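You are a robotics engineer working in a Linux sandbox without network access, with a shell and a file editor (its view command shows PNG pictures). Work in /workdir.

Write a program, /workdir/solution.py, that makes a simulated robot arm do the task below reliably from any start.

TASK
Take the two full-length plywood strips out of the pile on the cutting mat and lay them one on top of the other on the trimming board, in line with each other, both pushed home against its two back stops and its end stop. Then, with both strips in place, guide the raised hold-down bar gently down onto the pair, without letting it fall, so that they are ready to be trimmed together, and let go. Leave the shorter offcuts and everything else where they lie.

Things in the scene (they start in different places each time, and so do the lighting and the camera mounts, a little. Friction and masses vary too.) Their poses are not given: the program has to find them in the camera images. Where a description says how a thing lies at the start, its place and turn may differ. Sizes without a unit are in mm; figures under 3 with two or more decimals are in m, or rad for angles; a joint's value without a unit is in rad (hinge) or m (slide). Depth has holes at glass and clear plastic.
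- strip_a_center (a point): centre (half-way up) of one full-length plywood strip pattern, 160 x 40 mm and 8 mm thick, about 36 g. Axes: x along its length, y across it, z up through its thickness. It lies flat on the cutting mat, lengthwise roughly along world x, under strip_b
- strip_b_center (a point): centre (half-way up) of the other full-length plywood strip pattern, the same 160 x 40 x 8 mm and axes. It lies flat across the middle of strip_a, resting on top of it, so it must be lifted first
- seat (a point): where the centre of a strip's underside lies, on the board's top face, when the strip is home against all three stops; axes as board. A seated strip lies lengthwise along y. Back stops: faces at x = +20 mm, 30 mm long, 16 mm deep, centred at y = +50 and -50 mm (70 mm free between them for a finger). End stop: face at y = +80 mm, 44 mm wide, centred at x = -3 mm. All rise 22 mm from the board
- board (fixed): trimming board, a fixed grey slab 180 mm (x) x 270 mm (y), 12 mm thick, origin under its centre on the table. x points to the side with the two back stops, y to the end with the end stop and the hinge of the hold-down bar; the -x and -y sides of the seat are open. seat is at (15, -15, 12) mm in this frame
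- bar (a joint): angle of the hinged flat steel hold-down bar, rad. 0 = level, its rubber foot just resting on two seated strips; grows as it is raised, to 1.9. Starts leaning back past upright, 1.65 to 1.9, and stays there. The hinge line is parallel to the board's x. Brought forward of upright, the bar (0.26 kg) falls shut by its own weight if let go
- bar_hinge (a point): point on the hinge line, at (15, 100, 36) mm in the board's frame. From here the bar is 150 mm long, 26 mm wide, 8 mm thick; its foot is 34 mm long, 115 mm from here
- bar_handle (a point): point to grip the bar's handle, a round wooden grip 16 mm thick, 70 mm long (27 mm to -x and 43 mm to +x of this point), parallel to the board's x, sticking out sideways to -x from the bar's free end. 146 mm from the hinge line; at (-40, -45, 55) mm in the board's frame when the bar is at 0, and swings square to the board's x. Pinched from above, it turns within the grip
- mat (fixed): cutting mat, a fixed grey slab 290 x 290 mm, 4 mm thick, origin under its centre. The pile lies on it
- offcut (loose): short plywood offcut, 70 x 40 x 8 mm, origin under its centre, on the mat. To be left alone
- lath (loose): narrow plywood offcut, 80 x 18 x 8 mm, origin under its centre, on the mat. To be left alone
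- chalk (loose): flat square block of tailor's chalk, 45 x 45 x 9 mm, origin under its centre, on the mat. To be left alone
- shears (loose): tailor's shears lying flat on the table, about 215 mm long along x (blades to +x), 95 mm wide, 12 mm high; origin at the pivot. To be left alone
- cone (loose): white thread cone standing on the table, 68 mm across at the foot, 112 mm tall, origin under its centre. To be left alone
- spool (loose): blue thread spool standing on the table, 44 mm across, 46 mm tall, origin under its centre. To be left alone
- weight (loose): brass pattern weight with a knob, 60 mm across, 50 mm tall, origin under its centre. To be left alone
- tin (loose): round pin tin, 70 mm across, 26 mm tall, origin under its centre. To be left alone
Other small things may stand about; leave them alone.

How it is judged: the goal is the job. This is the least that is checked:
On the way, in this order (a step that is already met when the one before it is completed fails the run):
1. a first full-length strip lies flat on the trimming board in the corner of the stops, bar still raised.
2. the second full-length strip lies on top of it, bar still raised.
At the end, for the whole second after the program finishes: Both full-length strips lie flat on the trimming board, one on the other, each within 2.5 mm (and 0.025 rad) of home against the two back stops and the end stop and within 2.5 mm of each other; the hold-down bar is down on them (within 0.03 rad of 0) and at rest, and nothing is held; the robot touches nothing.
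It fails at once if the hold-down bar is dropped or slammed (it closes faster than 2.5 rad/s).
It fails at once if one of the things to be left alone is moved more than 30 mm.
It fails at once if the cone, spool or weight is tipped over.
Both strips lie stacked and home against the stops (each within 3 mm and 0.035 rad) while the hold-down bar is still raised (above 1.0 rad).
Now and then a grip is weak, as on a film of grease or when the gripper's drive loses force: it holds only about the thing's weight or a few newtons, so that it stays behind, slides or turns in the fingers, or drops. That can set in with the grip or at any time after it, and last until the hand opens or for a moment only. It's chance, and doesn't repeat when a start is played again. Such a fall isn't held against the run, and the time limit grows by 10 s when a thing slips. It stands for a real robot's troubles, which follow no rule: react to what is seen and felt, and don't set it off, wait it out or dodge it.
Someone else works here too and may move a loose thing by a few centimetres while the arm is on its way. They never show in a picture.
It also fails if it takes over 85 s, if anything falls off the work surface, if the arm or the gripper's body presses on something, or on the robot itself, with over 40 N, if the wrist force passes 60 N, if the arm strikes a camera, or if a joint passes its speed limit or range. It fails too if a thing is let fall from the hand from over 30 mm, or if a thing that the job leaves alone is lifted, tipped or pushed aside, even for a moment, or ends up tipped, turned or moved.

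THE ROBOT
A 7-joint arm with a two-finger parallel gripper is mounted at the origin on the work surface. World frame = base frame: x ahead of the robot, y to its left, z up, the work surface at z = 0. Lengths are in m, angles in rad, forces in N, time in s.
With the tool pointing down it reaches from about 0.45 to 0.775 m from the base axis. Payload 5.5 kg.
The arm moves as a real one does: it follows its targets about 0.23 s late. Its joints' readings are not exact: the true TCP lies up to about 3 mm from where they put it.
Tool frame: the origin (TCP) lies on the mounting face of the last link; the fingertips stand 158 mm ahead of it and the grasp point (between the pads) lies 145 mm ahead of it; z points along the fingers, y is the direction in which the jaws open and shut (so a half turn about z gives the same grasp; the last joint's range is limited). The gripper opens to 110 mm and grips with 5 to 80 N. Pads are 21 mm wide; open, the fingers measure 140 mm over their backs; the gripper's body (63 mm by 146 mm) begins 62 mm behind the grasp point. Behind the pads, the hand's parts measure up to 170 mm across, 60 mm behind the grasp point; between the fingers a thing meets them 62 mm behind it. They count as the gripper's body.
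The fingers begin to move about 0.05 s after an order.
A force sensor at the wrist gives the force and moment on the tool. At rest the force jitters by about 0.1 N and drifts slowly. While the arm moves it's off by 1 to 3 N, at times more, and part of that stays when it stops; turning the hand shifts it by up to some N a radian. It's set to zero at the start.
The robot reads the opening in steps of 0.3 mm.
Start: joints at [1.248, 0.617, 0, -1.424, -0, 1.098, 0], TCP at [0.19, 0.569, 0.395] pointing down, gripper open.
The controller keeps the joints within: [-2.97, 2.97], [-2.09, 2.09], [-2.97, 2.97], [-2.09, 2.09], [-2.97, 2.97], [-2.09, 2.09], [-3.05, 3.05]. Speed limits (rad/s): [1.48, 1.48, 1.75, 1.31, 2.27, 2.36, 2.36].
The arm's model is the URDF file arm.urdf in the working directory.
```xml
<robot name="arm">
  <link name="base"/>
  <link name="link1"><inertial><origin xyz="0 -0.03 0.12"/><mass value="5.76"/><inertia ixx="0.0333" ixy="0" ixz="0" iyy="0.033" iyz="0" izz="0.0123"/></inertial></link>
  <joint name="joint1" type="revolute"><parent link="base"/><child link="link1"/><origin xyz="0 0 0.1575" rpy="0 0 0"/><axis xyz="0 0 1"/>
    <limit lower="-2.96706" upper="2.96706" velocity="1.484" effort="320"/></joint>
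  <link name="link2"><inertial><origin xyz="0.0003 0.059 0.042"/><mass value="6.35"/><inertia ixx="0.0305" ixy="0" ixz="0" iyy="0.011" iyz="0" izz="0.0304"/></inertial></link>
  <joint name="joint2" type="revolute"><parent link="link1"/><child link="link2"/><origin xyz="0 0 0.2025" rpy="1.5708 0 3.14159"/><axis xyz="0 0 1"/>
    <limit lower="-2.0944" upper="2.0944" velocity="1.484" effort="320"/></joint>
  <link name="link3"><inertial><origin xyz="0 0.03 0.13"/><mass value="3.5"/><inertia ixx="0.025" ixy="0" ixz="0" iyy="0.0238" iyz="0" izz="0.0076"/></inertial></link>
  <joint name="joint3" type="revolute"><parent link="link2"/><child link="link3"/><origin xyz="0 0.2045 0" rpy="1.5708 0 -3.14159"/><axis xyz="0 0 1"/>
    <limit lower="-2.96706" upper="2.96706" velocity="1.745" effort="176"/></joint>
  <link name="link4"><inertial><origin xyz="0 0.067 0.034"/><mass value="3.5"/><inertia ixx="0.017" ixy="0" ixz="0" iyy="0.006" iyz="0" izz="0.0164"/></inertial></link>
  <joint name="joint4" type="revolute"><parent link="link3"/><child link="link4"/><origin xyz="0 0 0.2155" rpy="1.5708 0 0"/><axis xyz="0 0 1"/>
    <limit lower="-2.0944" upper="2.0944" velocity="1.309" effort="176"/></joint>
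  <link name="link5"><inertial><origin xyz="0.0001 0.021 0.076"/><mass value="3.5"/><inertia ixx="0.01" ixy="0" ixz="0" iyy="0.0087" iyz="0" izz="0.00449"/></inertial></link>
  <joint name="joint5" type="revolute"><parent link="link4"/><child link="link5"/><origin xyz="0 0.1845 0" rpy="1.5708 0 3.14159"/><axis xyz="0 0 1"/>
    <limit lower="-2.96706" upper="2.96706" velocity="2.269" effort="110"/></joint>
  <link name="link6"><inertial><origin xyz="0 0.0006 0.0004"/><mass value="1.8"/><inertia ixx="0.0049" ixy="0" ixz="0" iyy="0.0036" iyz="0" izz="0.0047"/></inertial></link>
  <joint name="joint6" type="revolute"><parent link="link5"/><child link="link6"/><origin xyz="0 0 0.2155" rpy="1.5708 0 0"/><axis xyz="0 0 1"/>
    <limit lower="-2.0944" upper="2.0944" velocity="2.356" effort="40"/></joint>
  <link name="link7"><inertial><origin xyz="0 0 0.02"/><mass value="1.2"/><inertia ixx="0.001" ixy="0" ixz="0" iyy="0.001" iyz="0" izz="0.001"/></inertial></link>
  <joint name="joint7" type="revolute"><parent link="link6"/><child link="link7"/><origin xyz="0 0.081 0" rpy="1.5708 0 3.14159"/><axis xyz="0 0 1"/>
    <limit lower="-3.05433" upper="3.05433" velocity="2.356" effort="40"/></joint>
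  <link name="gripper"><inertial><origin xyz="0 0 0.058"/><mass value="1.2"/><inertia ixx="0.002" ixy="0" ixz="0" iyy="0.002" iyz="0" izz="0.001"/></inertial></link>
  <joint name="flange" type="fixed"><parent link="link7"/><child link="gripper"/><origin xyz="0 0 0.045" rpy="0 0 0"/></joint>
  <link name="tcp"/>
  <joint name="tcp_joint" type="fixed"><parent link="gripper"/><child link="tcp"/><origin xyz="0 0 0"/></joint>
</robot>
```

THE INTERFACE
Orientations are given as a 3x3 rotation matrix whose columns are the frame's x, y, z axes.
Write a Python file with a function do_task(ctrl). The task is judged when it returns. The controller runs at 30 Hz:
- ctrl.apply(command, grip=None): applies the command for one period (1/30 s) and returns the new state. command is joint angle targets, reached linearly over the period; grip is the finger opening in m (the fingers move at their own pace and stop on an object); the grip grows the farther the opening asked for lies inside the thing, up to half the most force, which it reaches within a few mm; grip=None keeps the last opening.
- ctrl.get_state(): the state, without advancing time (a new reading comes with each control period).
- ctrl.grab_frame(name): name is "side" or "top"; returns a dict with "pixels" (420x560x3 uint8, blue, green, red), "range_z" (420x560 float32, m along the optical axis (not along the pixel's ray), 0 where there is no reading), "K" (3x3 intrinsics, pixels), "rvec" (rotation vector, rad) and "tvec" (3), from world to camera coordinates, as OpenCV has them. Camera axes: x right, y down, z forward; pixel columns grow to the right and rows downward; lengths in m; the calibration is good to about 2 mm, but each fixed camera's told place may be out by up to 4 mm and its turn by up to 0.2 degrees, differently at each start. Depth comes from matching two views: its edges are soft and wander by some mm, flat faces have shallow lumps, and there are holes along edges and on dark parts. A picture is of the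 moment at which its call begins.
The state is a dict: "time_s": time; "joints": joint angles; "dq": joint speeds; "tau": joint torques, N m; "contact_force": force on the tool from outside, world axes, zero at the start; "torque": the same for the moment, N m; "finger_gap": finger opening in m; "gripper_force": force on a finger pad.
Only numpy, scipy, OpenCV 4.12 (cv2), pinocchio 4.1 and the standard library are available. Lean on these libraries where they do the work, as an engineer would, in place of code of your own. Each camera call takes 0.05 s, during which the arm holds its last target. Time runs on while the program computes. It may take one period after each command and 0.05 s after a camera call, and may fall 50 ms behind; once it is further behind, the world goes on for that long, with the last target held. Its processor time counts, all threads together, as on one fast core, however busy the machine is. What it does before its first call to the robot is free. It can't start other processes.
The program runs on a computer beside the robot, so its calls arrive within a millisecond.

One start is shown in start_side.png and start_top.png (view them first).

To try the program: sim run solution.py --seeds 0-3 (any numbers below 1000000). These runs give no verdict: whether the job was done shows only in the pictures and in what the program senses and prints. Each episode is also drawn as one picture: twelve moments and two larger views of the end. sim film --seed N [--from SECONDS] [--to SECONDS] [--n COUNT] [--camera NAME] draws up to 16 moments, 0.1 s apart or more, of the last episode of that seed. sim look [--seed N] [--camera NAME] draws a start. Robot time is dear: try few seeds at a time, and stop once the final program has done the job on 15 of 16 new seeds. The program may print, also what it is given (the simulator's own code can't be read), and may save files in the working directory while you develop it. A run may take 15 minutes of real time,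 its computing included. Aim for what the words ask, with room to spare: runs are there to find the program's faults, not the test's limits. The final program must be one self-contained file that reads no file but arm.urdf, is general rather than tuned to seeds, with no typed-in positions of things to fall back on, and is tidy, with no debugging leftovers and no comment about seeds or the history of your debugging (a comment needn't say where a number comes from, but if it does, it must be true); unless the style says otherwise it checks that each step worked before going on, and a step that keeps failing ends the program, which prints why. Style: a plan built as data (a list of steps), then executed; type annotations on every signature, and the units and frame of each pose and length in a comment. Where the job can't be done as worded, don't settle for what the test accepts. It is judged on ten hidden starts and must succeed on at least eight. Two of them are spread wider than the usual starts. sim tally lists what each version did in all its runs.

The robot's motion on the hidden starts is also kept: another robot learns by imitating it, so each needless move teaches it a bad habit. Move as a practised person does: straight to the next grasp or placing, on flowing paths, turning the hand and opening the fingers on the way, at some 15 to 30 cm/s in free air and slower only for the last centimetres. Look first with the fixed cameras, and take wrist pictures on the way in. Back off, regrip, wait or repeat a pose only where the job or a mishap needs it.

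View /workdir/start_side.png

View /workdir/start_top.png

```bash
cd /workdir; ls -la; sim --help; sim run --help; sim film --help; sim look --help; python3 -c "import matplotlib; print(matplotlib.__version__)"; python3 --version; nproc
```

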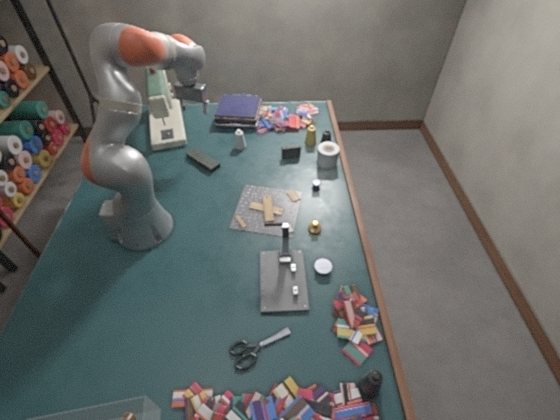

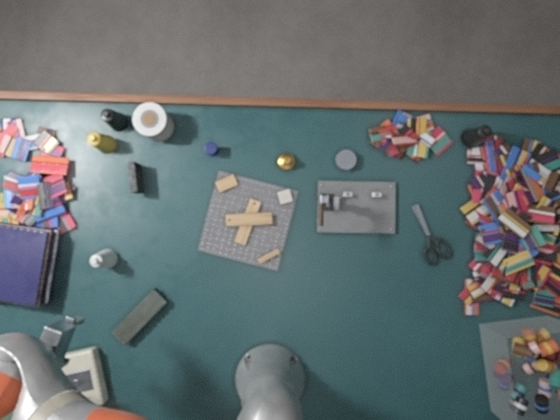

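```text
total 668
drwxr-xr-x  3 agent agent   4096 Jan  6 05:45 .
drwxr-xr-x 23 root  root    4096 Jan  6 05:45 ..
-rw-r--r--  1 agent agent   3282 Jan  1  1970 arm.urdf
drwxr-xr-x  2 agent agent   4096 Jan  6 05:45 pics
-rw-r--r--  1 agent agent 343175 Jan  1  1970 start_side.png
-rw-r--r--  1 agent agent 319721 Jan  1  1970 start_top.png
usage: sim [-h] {run,look,film,tally} ...

positional arguments:
  {run,look,film,tally}

options:
  -h, --help            show this help message and exit
usage: sim run [-h] [--seeds SEEDS] [--film] program

positional arguments:
  program

options:
  -h, --help     show this help message and exit
  --seeds SEEDS
  --film
usage: sim film [-h] [--seed SEED] [--from START] [--to STOP] [--n N]
                [--camera CAMERA]

options:
  -h, --help       show this help message and exit
  --seed SEED
  --from START
  --to STOP
  --n N
  --camera CAMERA
usage: sim look [-h] [--seed SEED] [--camera CAMERA]

options:
  -h, --help       show this help message and exit
  --seed SEED
  --camera CAMERA
Python 3.13.15
4
Traceback (most recent call last):
  File "<string>", line 1, in <module>
    import matplotlib; print(matplotlib.__version__)
    ^^^^^^^^^^^^^^^^^
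ModuleNotFoundError: No module named 'matplotlib'
```

```bash
cd /workdir; mkdir -p data dev; cat > dev/probe.py <<'E'
import numpy as np, time, pickle
def do_task(ctrl):
    fr=[]
    for i in range(4):
        for n in ("top","side"):
            f=ctrl.grab_frame(n); f['name']=n; fr.append(f)
    s=ctrl.get_state()
    tag=int(abs(fr[0]['tvec']).sum()*1e6)%100000
    pickle.dump(fr,open(f'data/f_{tag}.pkl','wb'))
    print(tag,s)
    for f in fr[:2]: print(f['K'],f['rvec'],f['tvec'])
E
sim run dev/probe.py --seeds 0-7; ls -la data pics; sim look --seed 1; sim tally
```

```text
seed 0: ran (1.7 s)
  peaks (forces smoothed over 0.04 s; joint_speed as a share of its limit): {'wrist_N': 0.03, 'joint_speed': 0.0}
  printed:
    81282 {'time_s': 0.4, 'joints': array([ 1.24800160e+00,  6.17299442e-01,  1.77034909e-06, -1.42439838e+00,
            2.34092801e-06,  1.09830160e+00, -6.50085203e-06]), 'dq': array([ 1.40583465e-04,  1.76313399e-05,  4.50122232e-05, -4.33096586e-04,
            2.34245369e-04, -9.03495208e-04, -9.73389546e-04]), 'tau': array([ 1.99525958e-04, -6.00792719e+01, -4.81115341e-01,  2.46899585e+01,
           -6.29870879e-01,  8.19390347e-03,  2.06086137e-03]), 'contact_force': array([0.08090264, 0.11441355, 0.07691746]), 'torque': array([-0.00716844,  0.00349278, -0.00544512]), 'gripper_force': 0.0, 'finger_gap': 0.11058000000000001}
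    [[393.65026616   0.         276.94334182]
     [  0.         393.65026616 210.2402595 ]
     [  0.           0.           1.        ]] [ 2.18209513 -2.19493889  0.07535379] [-0.0310585   0.61109103  1.33913275]
    [[339.05863401   0.         278.81588052]
     [  0.         339.05863401 206.71122668]
     [  0.           0.           1.        ]] [ 2.39832473 -0.03793866  0.02420838] [-0.60745252  0.07317952  1.49494963]
seed 1: ran (1.7 s)
  peaks (forces smoothed over 0.04 s; joint_speed as a share of its limit): {'wrist_N': 0.03, 'joint_speed': 0.0}
  printed:
    76743 {'time_s': 0.4, 'joints': array([ 1.24799898e+00,  6.17301820e-01, -1.66821988e-06, -1.42440146e+00,
           -2.01252390e-06,  1.09829825e+00,  4.45234130e-06]), 'dq': array([ 0.00014548, -0.00037979, -0.00019674, -0.00020635,  0.00087923,
           -0.00045515, -0.00043955]), 'tau': array([-8.78212289e-04, -6.00777525e+01, -4.76439387e-01,  2.46928477e+01,
           -6.26982935e-01,  2.32653504e-03, -1.05022853e-03]), 'contact_force': array([ 0.23248065,  0.0190954 , -0.0716882 ]), 'torque': array([0.00895165, 0.00192743, 0.00791586]), 'gripper_force': 0.0, 'finger_gap': 0.11058000000000001}
    [[393.65026616   0.         276.94334182]
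     [  0.         393.65026616 210.2402595 ]
     [  0.           0.           1.        ]] [ 2.16042705 -2.20467098  0.08178145] [-0.00955713  0.60968548  1.35750078]
    [[339.05863401   0.         278.81588052]
     [  0.         339.05863401 206.71122668]
     [  0.           0.           1.        ]] [ 2.40591486 -0.08134776  0.005558  ] [-0.60117439  0.10230124  1.49717297]
seed 2: ran (1.7 s)
  peaks (forces smoothed over 0.04 s; joint_speed as a share of its limit): {'wrist_N': 0.03, 'joint_speed': 0.0}
  printed:
    19649 {'time_s': 0.4, 'joints': array([ 1.24800314e+00,  6.17306978e-01, -6.04783410e-07, -1.42440263e+00,
           -3.37746382e-06,  1.09830150e+00, -7.29092713e-06]), 'dq': array([ 1.84366913e-04,  6.10876130e-04, -4.04275191e-05, -4.55296057e-05,
           -7.76437203e-05, -8.20998271e-04, -7.32837803e-05]), 'tau': array([-2.13589046e-03, -6.00795892e+01, -4.83613338e-01,  2.46942866e+01,
           -6.36140140e-01,  1.24035858e-03,  7.15316039e-03]), 'contact_force': array([ 0.20341618, -0.13958768,  0.08270095]), 'torque': array([-0.01047955, -0.00872844,  0.00516583]), 'gripper_force': 0.0, 'finger_gap': 0.11058000000000001}
    [[393.65026616   0.         276.94334182]
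     [  0.         393.65026616 210.2402595 ]
     [  0.           0.           1.        ]] [ 2.21379332 -2.17913329  0.10351099] [-0.04500058  0.61248806  1.36216131]
    [[339.05863401   0.         278.81588052]
     [  0.         339.05863401 206.71122668]
     [  0.           0.           1.        ]] [ 2.42805634 -0.05408467  0.03354822] [-0.61871533  0.06970841  1.505391  ]
seed 3: ran (1.7 s)
  peaks (forces smoothed over 0.04 s; joint_speed as a share of its limit): {'wrist_N': 0.03, 'joint_speed': 0.0}
  printed:
    88979 {'time_s': 0.4, 'joints': array([ 1.24800335e+00,  6.17297013e-01,  3.46473340e-06, -1.42440410e+00,
           -1.48009135e-06,  1.09830356e+00, -2.25318093e-06]), 'dq': array([-0.0003432 ,  0.00014513, -0.0003019 ,  0.00039691,  0.00027917,
            0.00016591, -0.00011984]), 'tau': array([-1.27690175e-03, -6.00751934e+01, -4.79121193e-01,  2.46945901e+01,
           -6.31794475e-01,  3.02219613e-03,  6.91322663e-04]), 'contact_force': array([-0.04038514, -0.16005133,  0.02975962]), 'torque': array([-0.00480959, -0.00977251, -0.00603884]), 'gripper_force': 0.0, 'finger_gap': 0.11058000000000001}
    [[393.65026616   0.         276.94334182]
     [  0.         393.65026616 210.2402595 ]
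     [  0.           0.           1.        ]] [ 2.21975334 -2.16895833  0.03789914] [-0.02034677  0.58905283  1.37957951]
    [[339.05863401   0.         278.81588052]
     [  0.         339.05863401 206.71122668]
     [  0.           0.           1.        ]] [ 2.40816954 -0.04833064  0.02814616] [-0.59438055  0.07755798  1.47791832]
seed 4: ran (1.7 s)
  peaks (forces smoothed over 0.04 s; joint_speed as a share of its limit): {'wrist_N': 0.03, 'joint_speed': 0.0}
  printed:
    97232 {'time_s': 0.4, 'joints': array([ 1.24799592e+00,  6.17298984e-01,  1.25211238e-06, -1.42439865e+00,
            1.76637623e-06,  1.09830203e+00,  3.07615756e-06]), 'dq': array([-2.54670463e-04, -7.27142119e-05, -6.26760769e-05,  2.15868199e-04,
            2.70197375e-04, -7.92869787e-04, -2.67072273e-04]), 'tau': array([ 1.91207662e-03, -6.00746474e+01, -4.86462670e-01,  2.46978508e+01,
           -6.30762614e-01, -1.75758516e-03,  1.49755363e-03]), 'contact_force': array([ 0.03392486, -0.06982195,  0.09546091]), 'torque': array([-0.00116852, -0.01487115,  0.00200565]), 'gripper_force': 0.0, 'finger_gap': 0.11058000000000001}
    [[393.65026616   0.         276.94334182]
     [  0.         393.65026616 210.2402595 ]
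     [  0.           0.           1.        ]] [ 2.18835297 -2.16040448  0.07086821] [-0.02247874  0.61481277  1.3599408 ]
    [[339.05863401   0.         278.81588052]
     [  0.         339.05863401 206.71122668]
     [  0.           0.           1.        ]] [ 2.40497007e+00  6.82702374e-03 -6.87043211e-04] [-0.57822062  0.05914107  1.54250903]
seed 5: ran (1.7 s)
  peaks (forces smoothed over 0.04 s; joint_speed as a share of its limit): {'wrist_N': 0.03, 'joint_speed': 0.0}
  printed:
    79200 {'time_s': 0.4, 'joints': array([ 1.24800377e+00,  6.17303933e-01,  2.73208688e-06, -1.42440233e+00,
            7.16468505e-07,  1.09829777e+00, -3.80975895e-06]), 'dq': array([ 5.73396240e-04,  1.88511157e-05,  6.64439909e-05,  4.18234527e-04,
            6.48324993e-04, -1.46803545e-03, -3.69248948e-04]), 'tau': array([ 2.29098725e-03, -6.00770254e+01, -4.83610021e-01,  2.46947261e+01,
           -6.29319173e-01, -8.37940173e-04, -4.62469316e-03]), 'contact_force': array([ 0.11511589,  0.00751372, -0.01903898]), 'torque': array([ 0.00248095, -0.00903529, -0.00637074]), 'gripper_force': 0.0, 'finger_gap': 0.11058000000000001}
    [[393.65026616   0.         276.94334182]
     [  0.         393.65026616 210.2402595 ]
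     [  0.           0.           1.        ]] [ 2.18202904 -2.21362117  0.08591013] [-0.02361076  0.59934203  1.35624792]
    [[339.05863401   0.         278.81588052]
     [  0.         339.05863401 206.71122668]
     [  0.           0.           1.        ]] [ 2.39781236 -0.08849964  0.01093394] [-0.59358704  0.11632164  1.49865688]
seed 6: ran (1.7 s)
  peaks (forces smoothed over 0.04 s; joint_speed as a share of its limit): {'wrist_N': 0.03, 'joint_speed': 0.0}
  printed:
    18905 {'time_s': 0.4, 'joints': array([ 1.24799980e+00,  6.17303873e-01,  2.30319750e-07, -1.42439755e+00,
            2.92664070e-06,  1.09830072e+00, -1.68233932e-06]), 'dq': array([-1.56200771e-04,  3.35595423e-05, -2.88722258e-04, -5.36197868e-04,
           -2.27325421e-05, -9.76613419e-04, -4.96385011e-04]), 'tau': array([ 2.17409673e-03, -6.00782102e+01, -4.76195992e-01,  2.46935678e+01,
           -6.29063968e-01,  1.86619345e-03,  4.48054128e-03]), 'contact_force': array([0.21055795, 0.05837497, 0.02856511]), 'torque': array([ 0.00636573,  0.00480829, -0.0022095 ]), 'gripper_force': 0.0, 'finger_gap': 0.11058000000000001}
    [[393.65026616   0.         276.94334182]
     [  0.         393.65026616 210.2402595 ]
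     [  0.           0.           1.        ]] [ 2.20925131 -2.18291474  0.05761867] [-0.04434     0.6122505   1.36231536]
    [[339.05863401   0.         278.81588052]
     [  0.         339.05863401 206.71122668]
     [  0.           0.           1.        ]] [2.39623777 0.00713306 0.02656599] [-0.59433239  0.06409832  1.51085532]
seed 7: ran (1.7 s)
  peaks (forces smoothed over 0.04 s; joint_speed as a share of its limit): {'wrist_N': 0.03, 'joint_speed': 0.0}
  printed:
    73915 {'time_s': 0.4, 'joints': array([ 1.24799594e+00,  6.17301959e-01,  3.12203102e-07, -1.42439778e+00,
            6.48865110e-06,  1.09830194e+00, -2.33393615e-06]), 'dq': array([ 3.61010427e-04, -6.33671648e-04, -1.78834332e-04, -3.55523413e-05,
            2.51108719e-04, -8.35483587e-04, -4.04385545e-04]), 'tau': array([-1.02551275e-03, -6.00767825e+01, -4.81109533e-01,  2.46911001e+01,
           -6.36292627e-01, -2.14804195e-03,  5.49108002e-04]), 'contact_force': array([ 0.14948264, -0.09445188, -0.15605942]), 'torque': array([-0.01060381, -0.00156082, -0.00633451]), 'gripper_force': 0.0, 'finger_gap': 0.11058000000000001}
    [[393.65026616   0.         276.94334182]
     [  0.         393.65026616 210.2402595 ]
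     [  0.           0.           1.        ]] [ 2.20633651 -2.1444525   0.06818911] [-0.02674355  0.60619425  1.34097768]
    [[339.05863401   0.         278.81588052]
     [  0.         339.05863401 206.71122668]
     [  0.           0.           1.        ]] [ 2.40212556 -0.07999748  0.00366911] [-0.58211444  0.09545268  1.51542675]
8 run
data:
total 102952
drwxr-xr-x 2 agent agent     4096 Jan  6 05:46 .
drwxr-xr-x 5 agent agent     4096 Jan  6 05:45 ..
-rw-r--r-- 1 agent agent 13174025 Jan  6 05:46 f_18905.pkl
-rw-r--r-- 1 agent agent 13174025 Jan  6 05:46 f_19649.pkl
-rw-r--r-- 1 agent agent 13174025 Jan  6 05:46 f_73915.pkl
-rw-r--r-- 1 agent agent 13174025 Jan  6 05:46 f_76743.pkl
-rw-r--r-- 1 agent agent 13174025 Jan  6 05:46 f_79200.pkl
-rw-r--r-- 1 agent agent 13174025 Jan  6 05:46 f_81282.pkl
-rw-r--r-- 1 agent agent 13174025 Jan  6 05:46 f_88979.pkl
-rw-r--r-- 1 agent agent 13174025 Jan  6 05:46 f_97232.pkl

pics:
total 8
drwxr-xr-x 2 agent agent 4096 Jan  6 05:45 .
drwxr-xr-x 5 agent agent 4096 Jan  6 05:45 ..
picture: /workdir/pics/look_1.png
version 1, dev/probe.py: 8 runs, on seeds 0-7; peak wrist force 0 N, highest fall 0 mm, largest shift of a thing to be left alone 0 mm
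The program as it stands hasn't run.
```

```bash
cd /workdir; i=0; for t in 81282 76743 19649 88979 97232 79200 18905 73915; do mv data/f_$t.pkl data/s$i.pkl; i=$((i+1)); done
cat > dev/ortho.py <<'E'
import numpy as np, cv2, pickle, sys
def cloud(f,z=None):
    z=f['range_z'] if z is None else z
    R=cv2.Rodrigues(f['rvec'])[0]; K=f['K']
    v,u=np.mgrid[:420,:560]
    P=np.stack([(u-K[0,2])/K[0,0]*z,(v-K[1,2])/K[1,1]*z,z],-1)
    return (P-f['tvec'].ravel())@R
if __name__=='__main__':
  rows=[]
  for s in range(8):
    fr=pickle.load(open(f'data/s{s}.pkl','rb'))
    top=[f for f in fr if f['name']=='top']
    f=top[0]
    R=cv2.Rodrigues(f['rvec'])[0]; print(-R.T@f['tvec'], -cv2.Rodrigues(fr[1]['rvec'])[0].T@fr[1]['tvec'])
    img=np.mean([t['pixels'] for t in top],0).astype(np.uint8)
    rows.append(cv2.resize(img[130:290,170:440],None,fx=3,fy=3,interpolation=cv2.INTER_CUBIC))
  cv2.imwrite('pics/a.png',np.vstack([np.hstack(rows[i:i+2]) for i in range(0,8,2)]))
  fr=pickle.load(open(f'data/s0.pkl','rb'))
  out=[]
  for n,sl in (('top',np.s_[150:280,190:410]),('side',np.s_[180:320,180:400])):
    fs=[f for f in fr if f['name']==n]
    ims=[]
    for f in (fs[0],):
        h=cloud(f)[...,2]; h[f['range_z']==0]=np.nan
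        c=cv2.applyColorMap(np.clip((np.nan_to_num(h)+0.005)/0.05*255,0,255).astype(np.uint8),cv2.COLORMAP_TURBO); c[np.isnan(h)]=0
        out.append(cv2.resize(np.hstack([f['pixels'][sl],c[sl]]),None,fx=4,fy=4,interpolation=cv2.INTER_NEAREST))
    d=fs[0]['range_z']-fs[1]['range_z']; m=(fs[0]['range_z']>0)&(fs[1]['range_z']>0); print(n,np.std(d[sl][m[sl]]),np.median(abs(d[sl][m[sl]])), np.std(fs[0]['pixels'][sl].astype(float)-fs[1]['pixels'][sl]))
  cv2.imwrite('pics/b.png',np.vstack(out))
E
python3 dev/ortho.py
```

View /workdir/pics/a.png

View /workdir/pics/b.png

View /workdir/pics/look_1.png

```text
[ 0.52030858 -0.03145915  1.37693961] [ 0.56640364 -0.97753074  1.15449069]
[ 0.50527611 -0.02164157  1.399587  ] [ 0.56591454 -0.96299393  1.16866869]
[ 0.51495222 -0.0037298   1.4026619 ] [ 0.56163468 -0.96029479  1.1900716 ]
[ 0.52821466 -0.02065256  1.40399416] [ 0.54599473 -0.95559363  1.15424287]
[ 0.50592204 -0.0344541   1.40385   ] [ 0.58164015 -0.98944846  1.18315567]
[ 0.51419093 -0.00914572  1.39093522] [ 0.55003999 -0.96610888  1.173004  ]
[ 0.54224192 -0.03564278  1.39191348] [ 0.56737636 -0.97884556  1.16617701]
[ 0.50257521 -0.03001165  1.38308542] [ 0.54845234 -0.98290422  1.1737061 ]
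top 0.0045377775 0.003020227 2.3511470575990825
side 0.006880809 0.0036931634 3.2170523638986555
```

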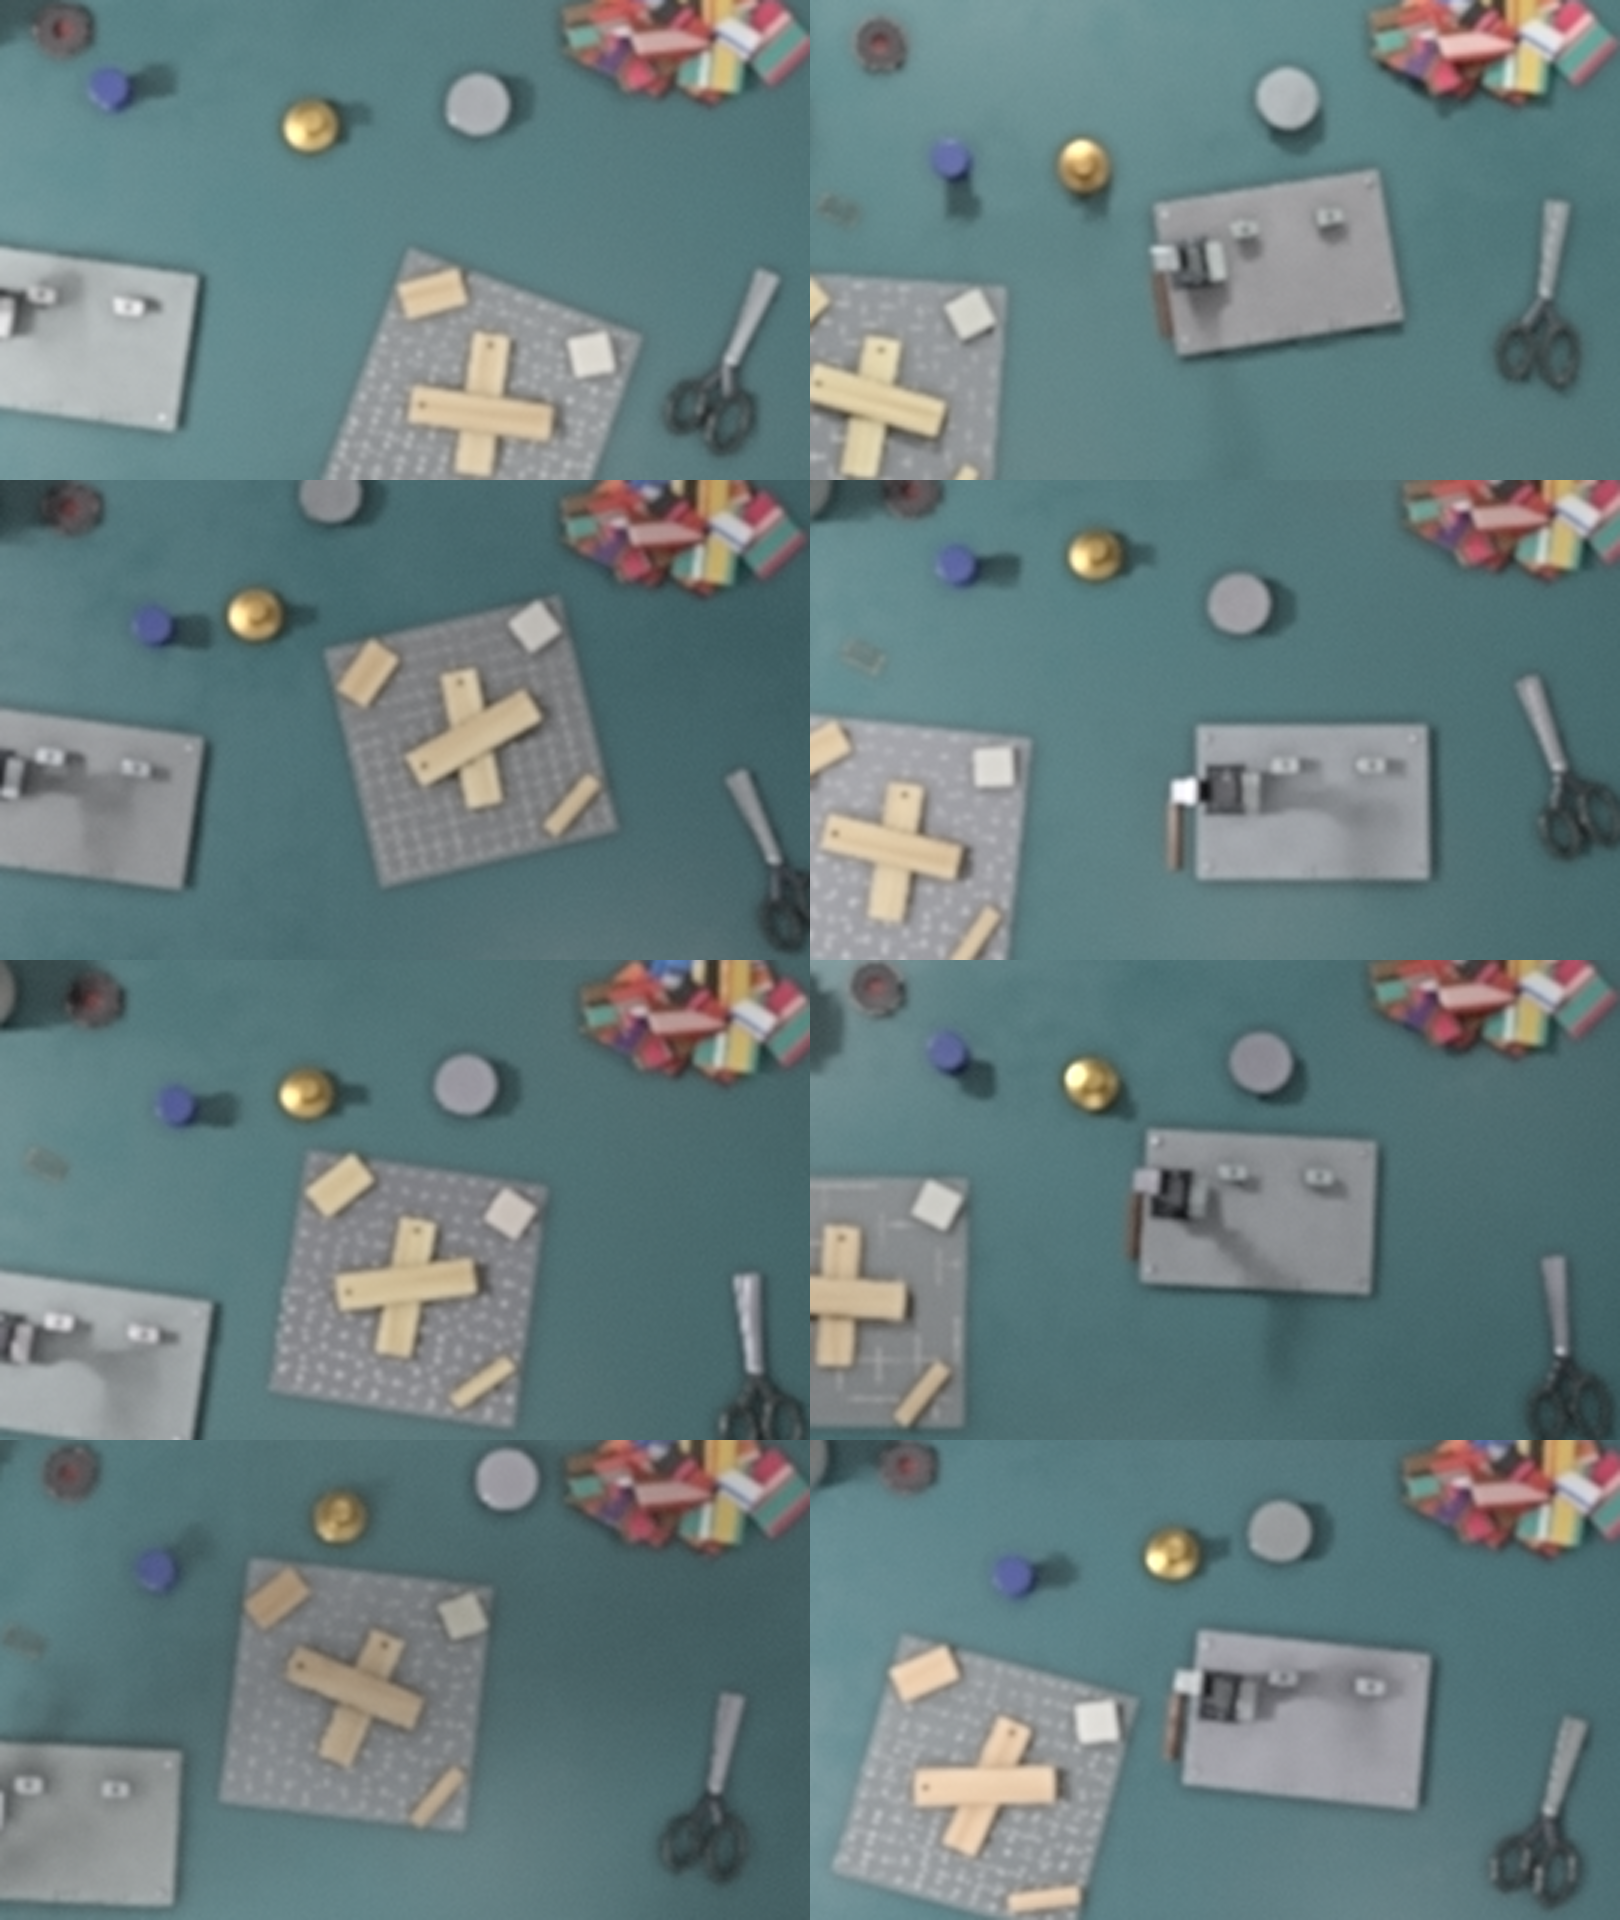

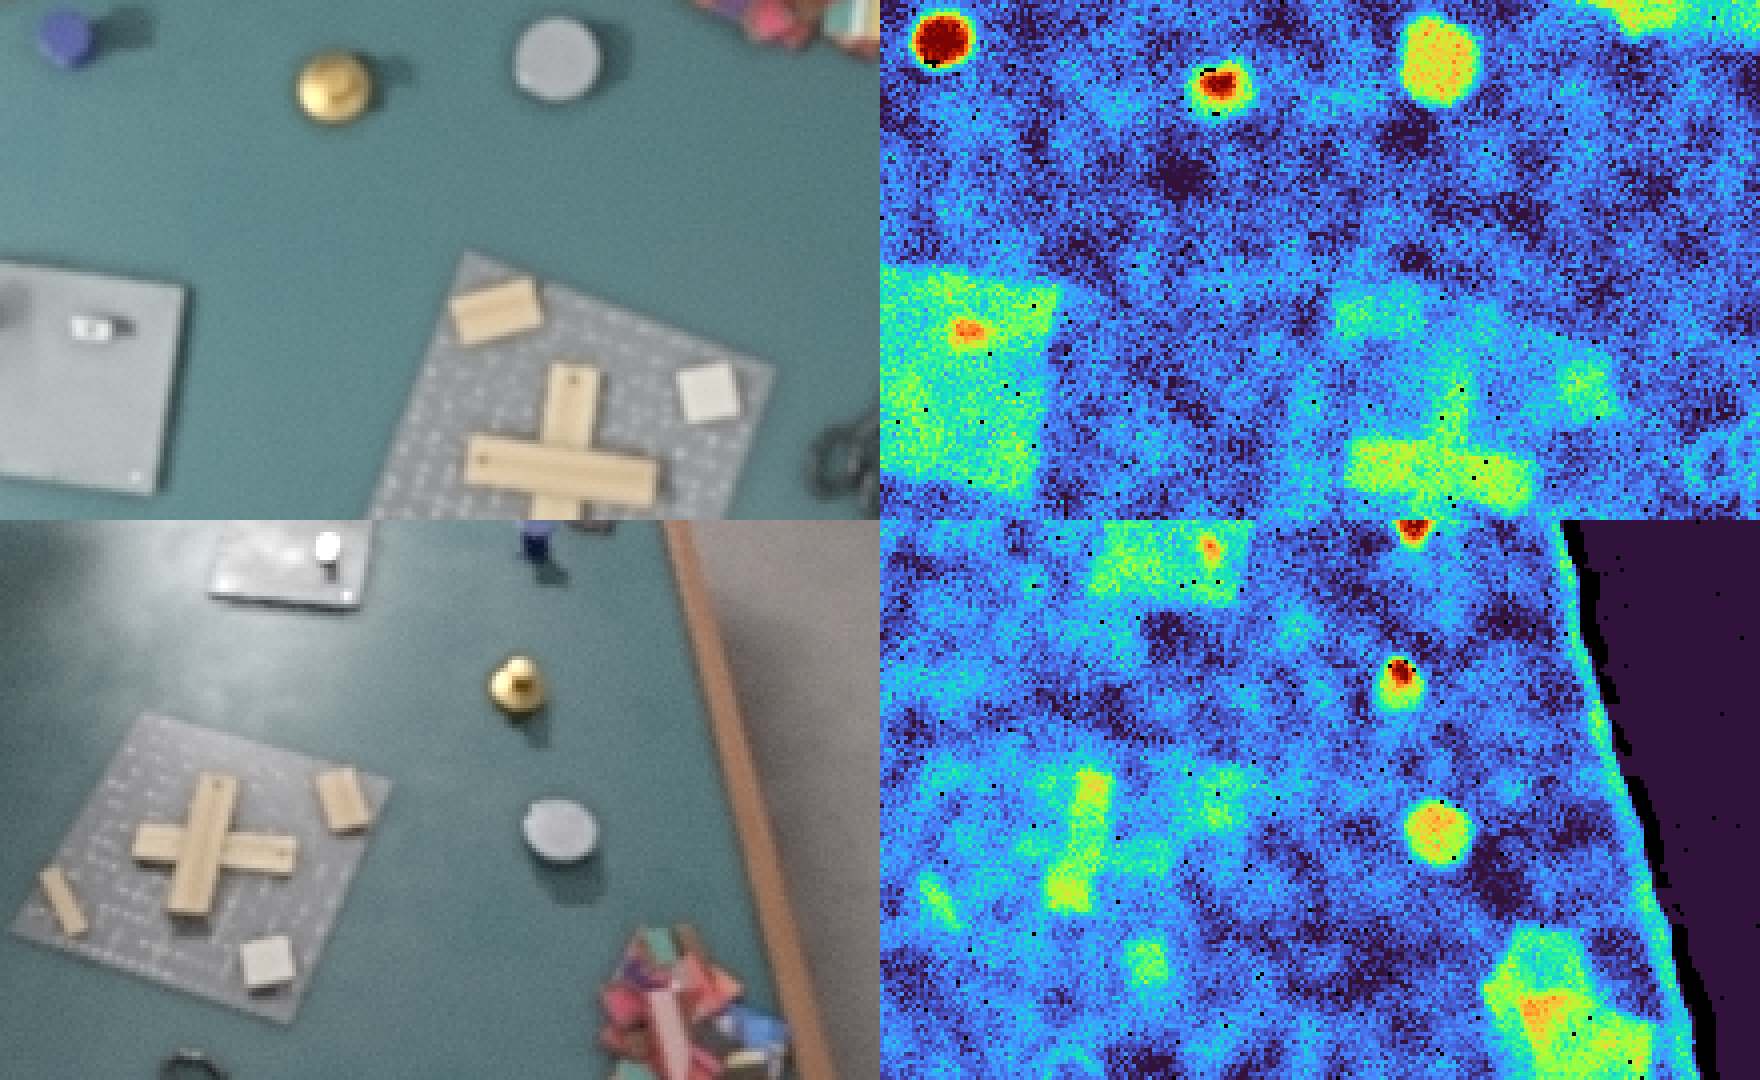

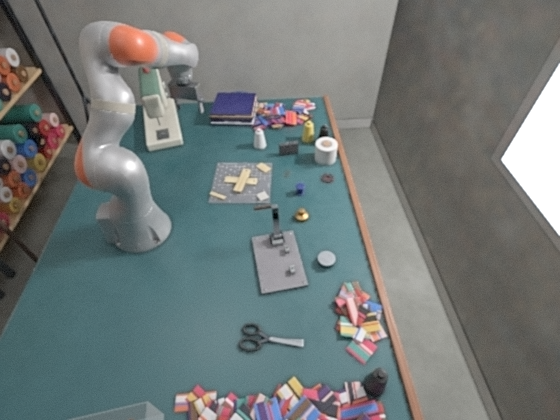

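```bash
cd /workdir; cat > dev/o2.py <<'E'
import numpy as np, cv2, pickle
def ortho(f,img,z,x0,x1,y0,y1,res):
    xs=np.arange(x1,x0,-res); ys=np.arange(y1,y0,-res)
    X,Y=np.meshgrid(xs,ys,indexing='ij')
    P=np.stack([X,Y,np.full_like(X,z)],-1)@cv2.Rodrigues(f['rvec'])[0].T+f['tvec']
    uv=P@f['K'].T; uv=(uv[...,:2]/uv[...,2:]).astype(np.float32)
    return cv2.remap(img,uv[...,0],uv[...,1],cv2.INTER_CUBIC)
if __name__=='__main__':
  rows=[]
  for s in range(8):
    fr=pickle.load(open(f'data/s{s}.pkl','rb'))
    r=[]
    for n in ('top','side'):
        fs=[f for f in fr if f['name']==n]
        img=np.mean([t['pixels'] for t in fs],0).astype(np.uint8)
        r.append(ortho(fs[0],img,0.012,0.3,0.9,-0.6,0.6,0.00125))
    rows.append(np.hstack(r))
  cv2.imwrite('pics/a.png',np.vstack(rows[:4]));cv2.imwrite('pics/b.png',np.vstack(rows[4:]))
E
python3 dev/o2.py
```

View /workdir/pics/a.png

View /workdir/pics/b.png

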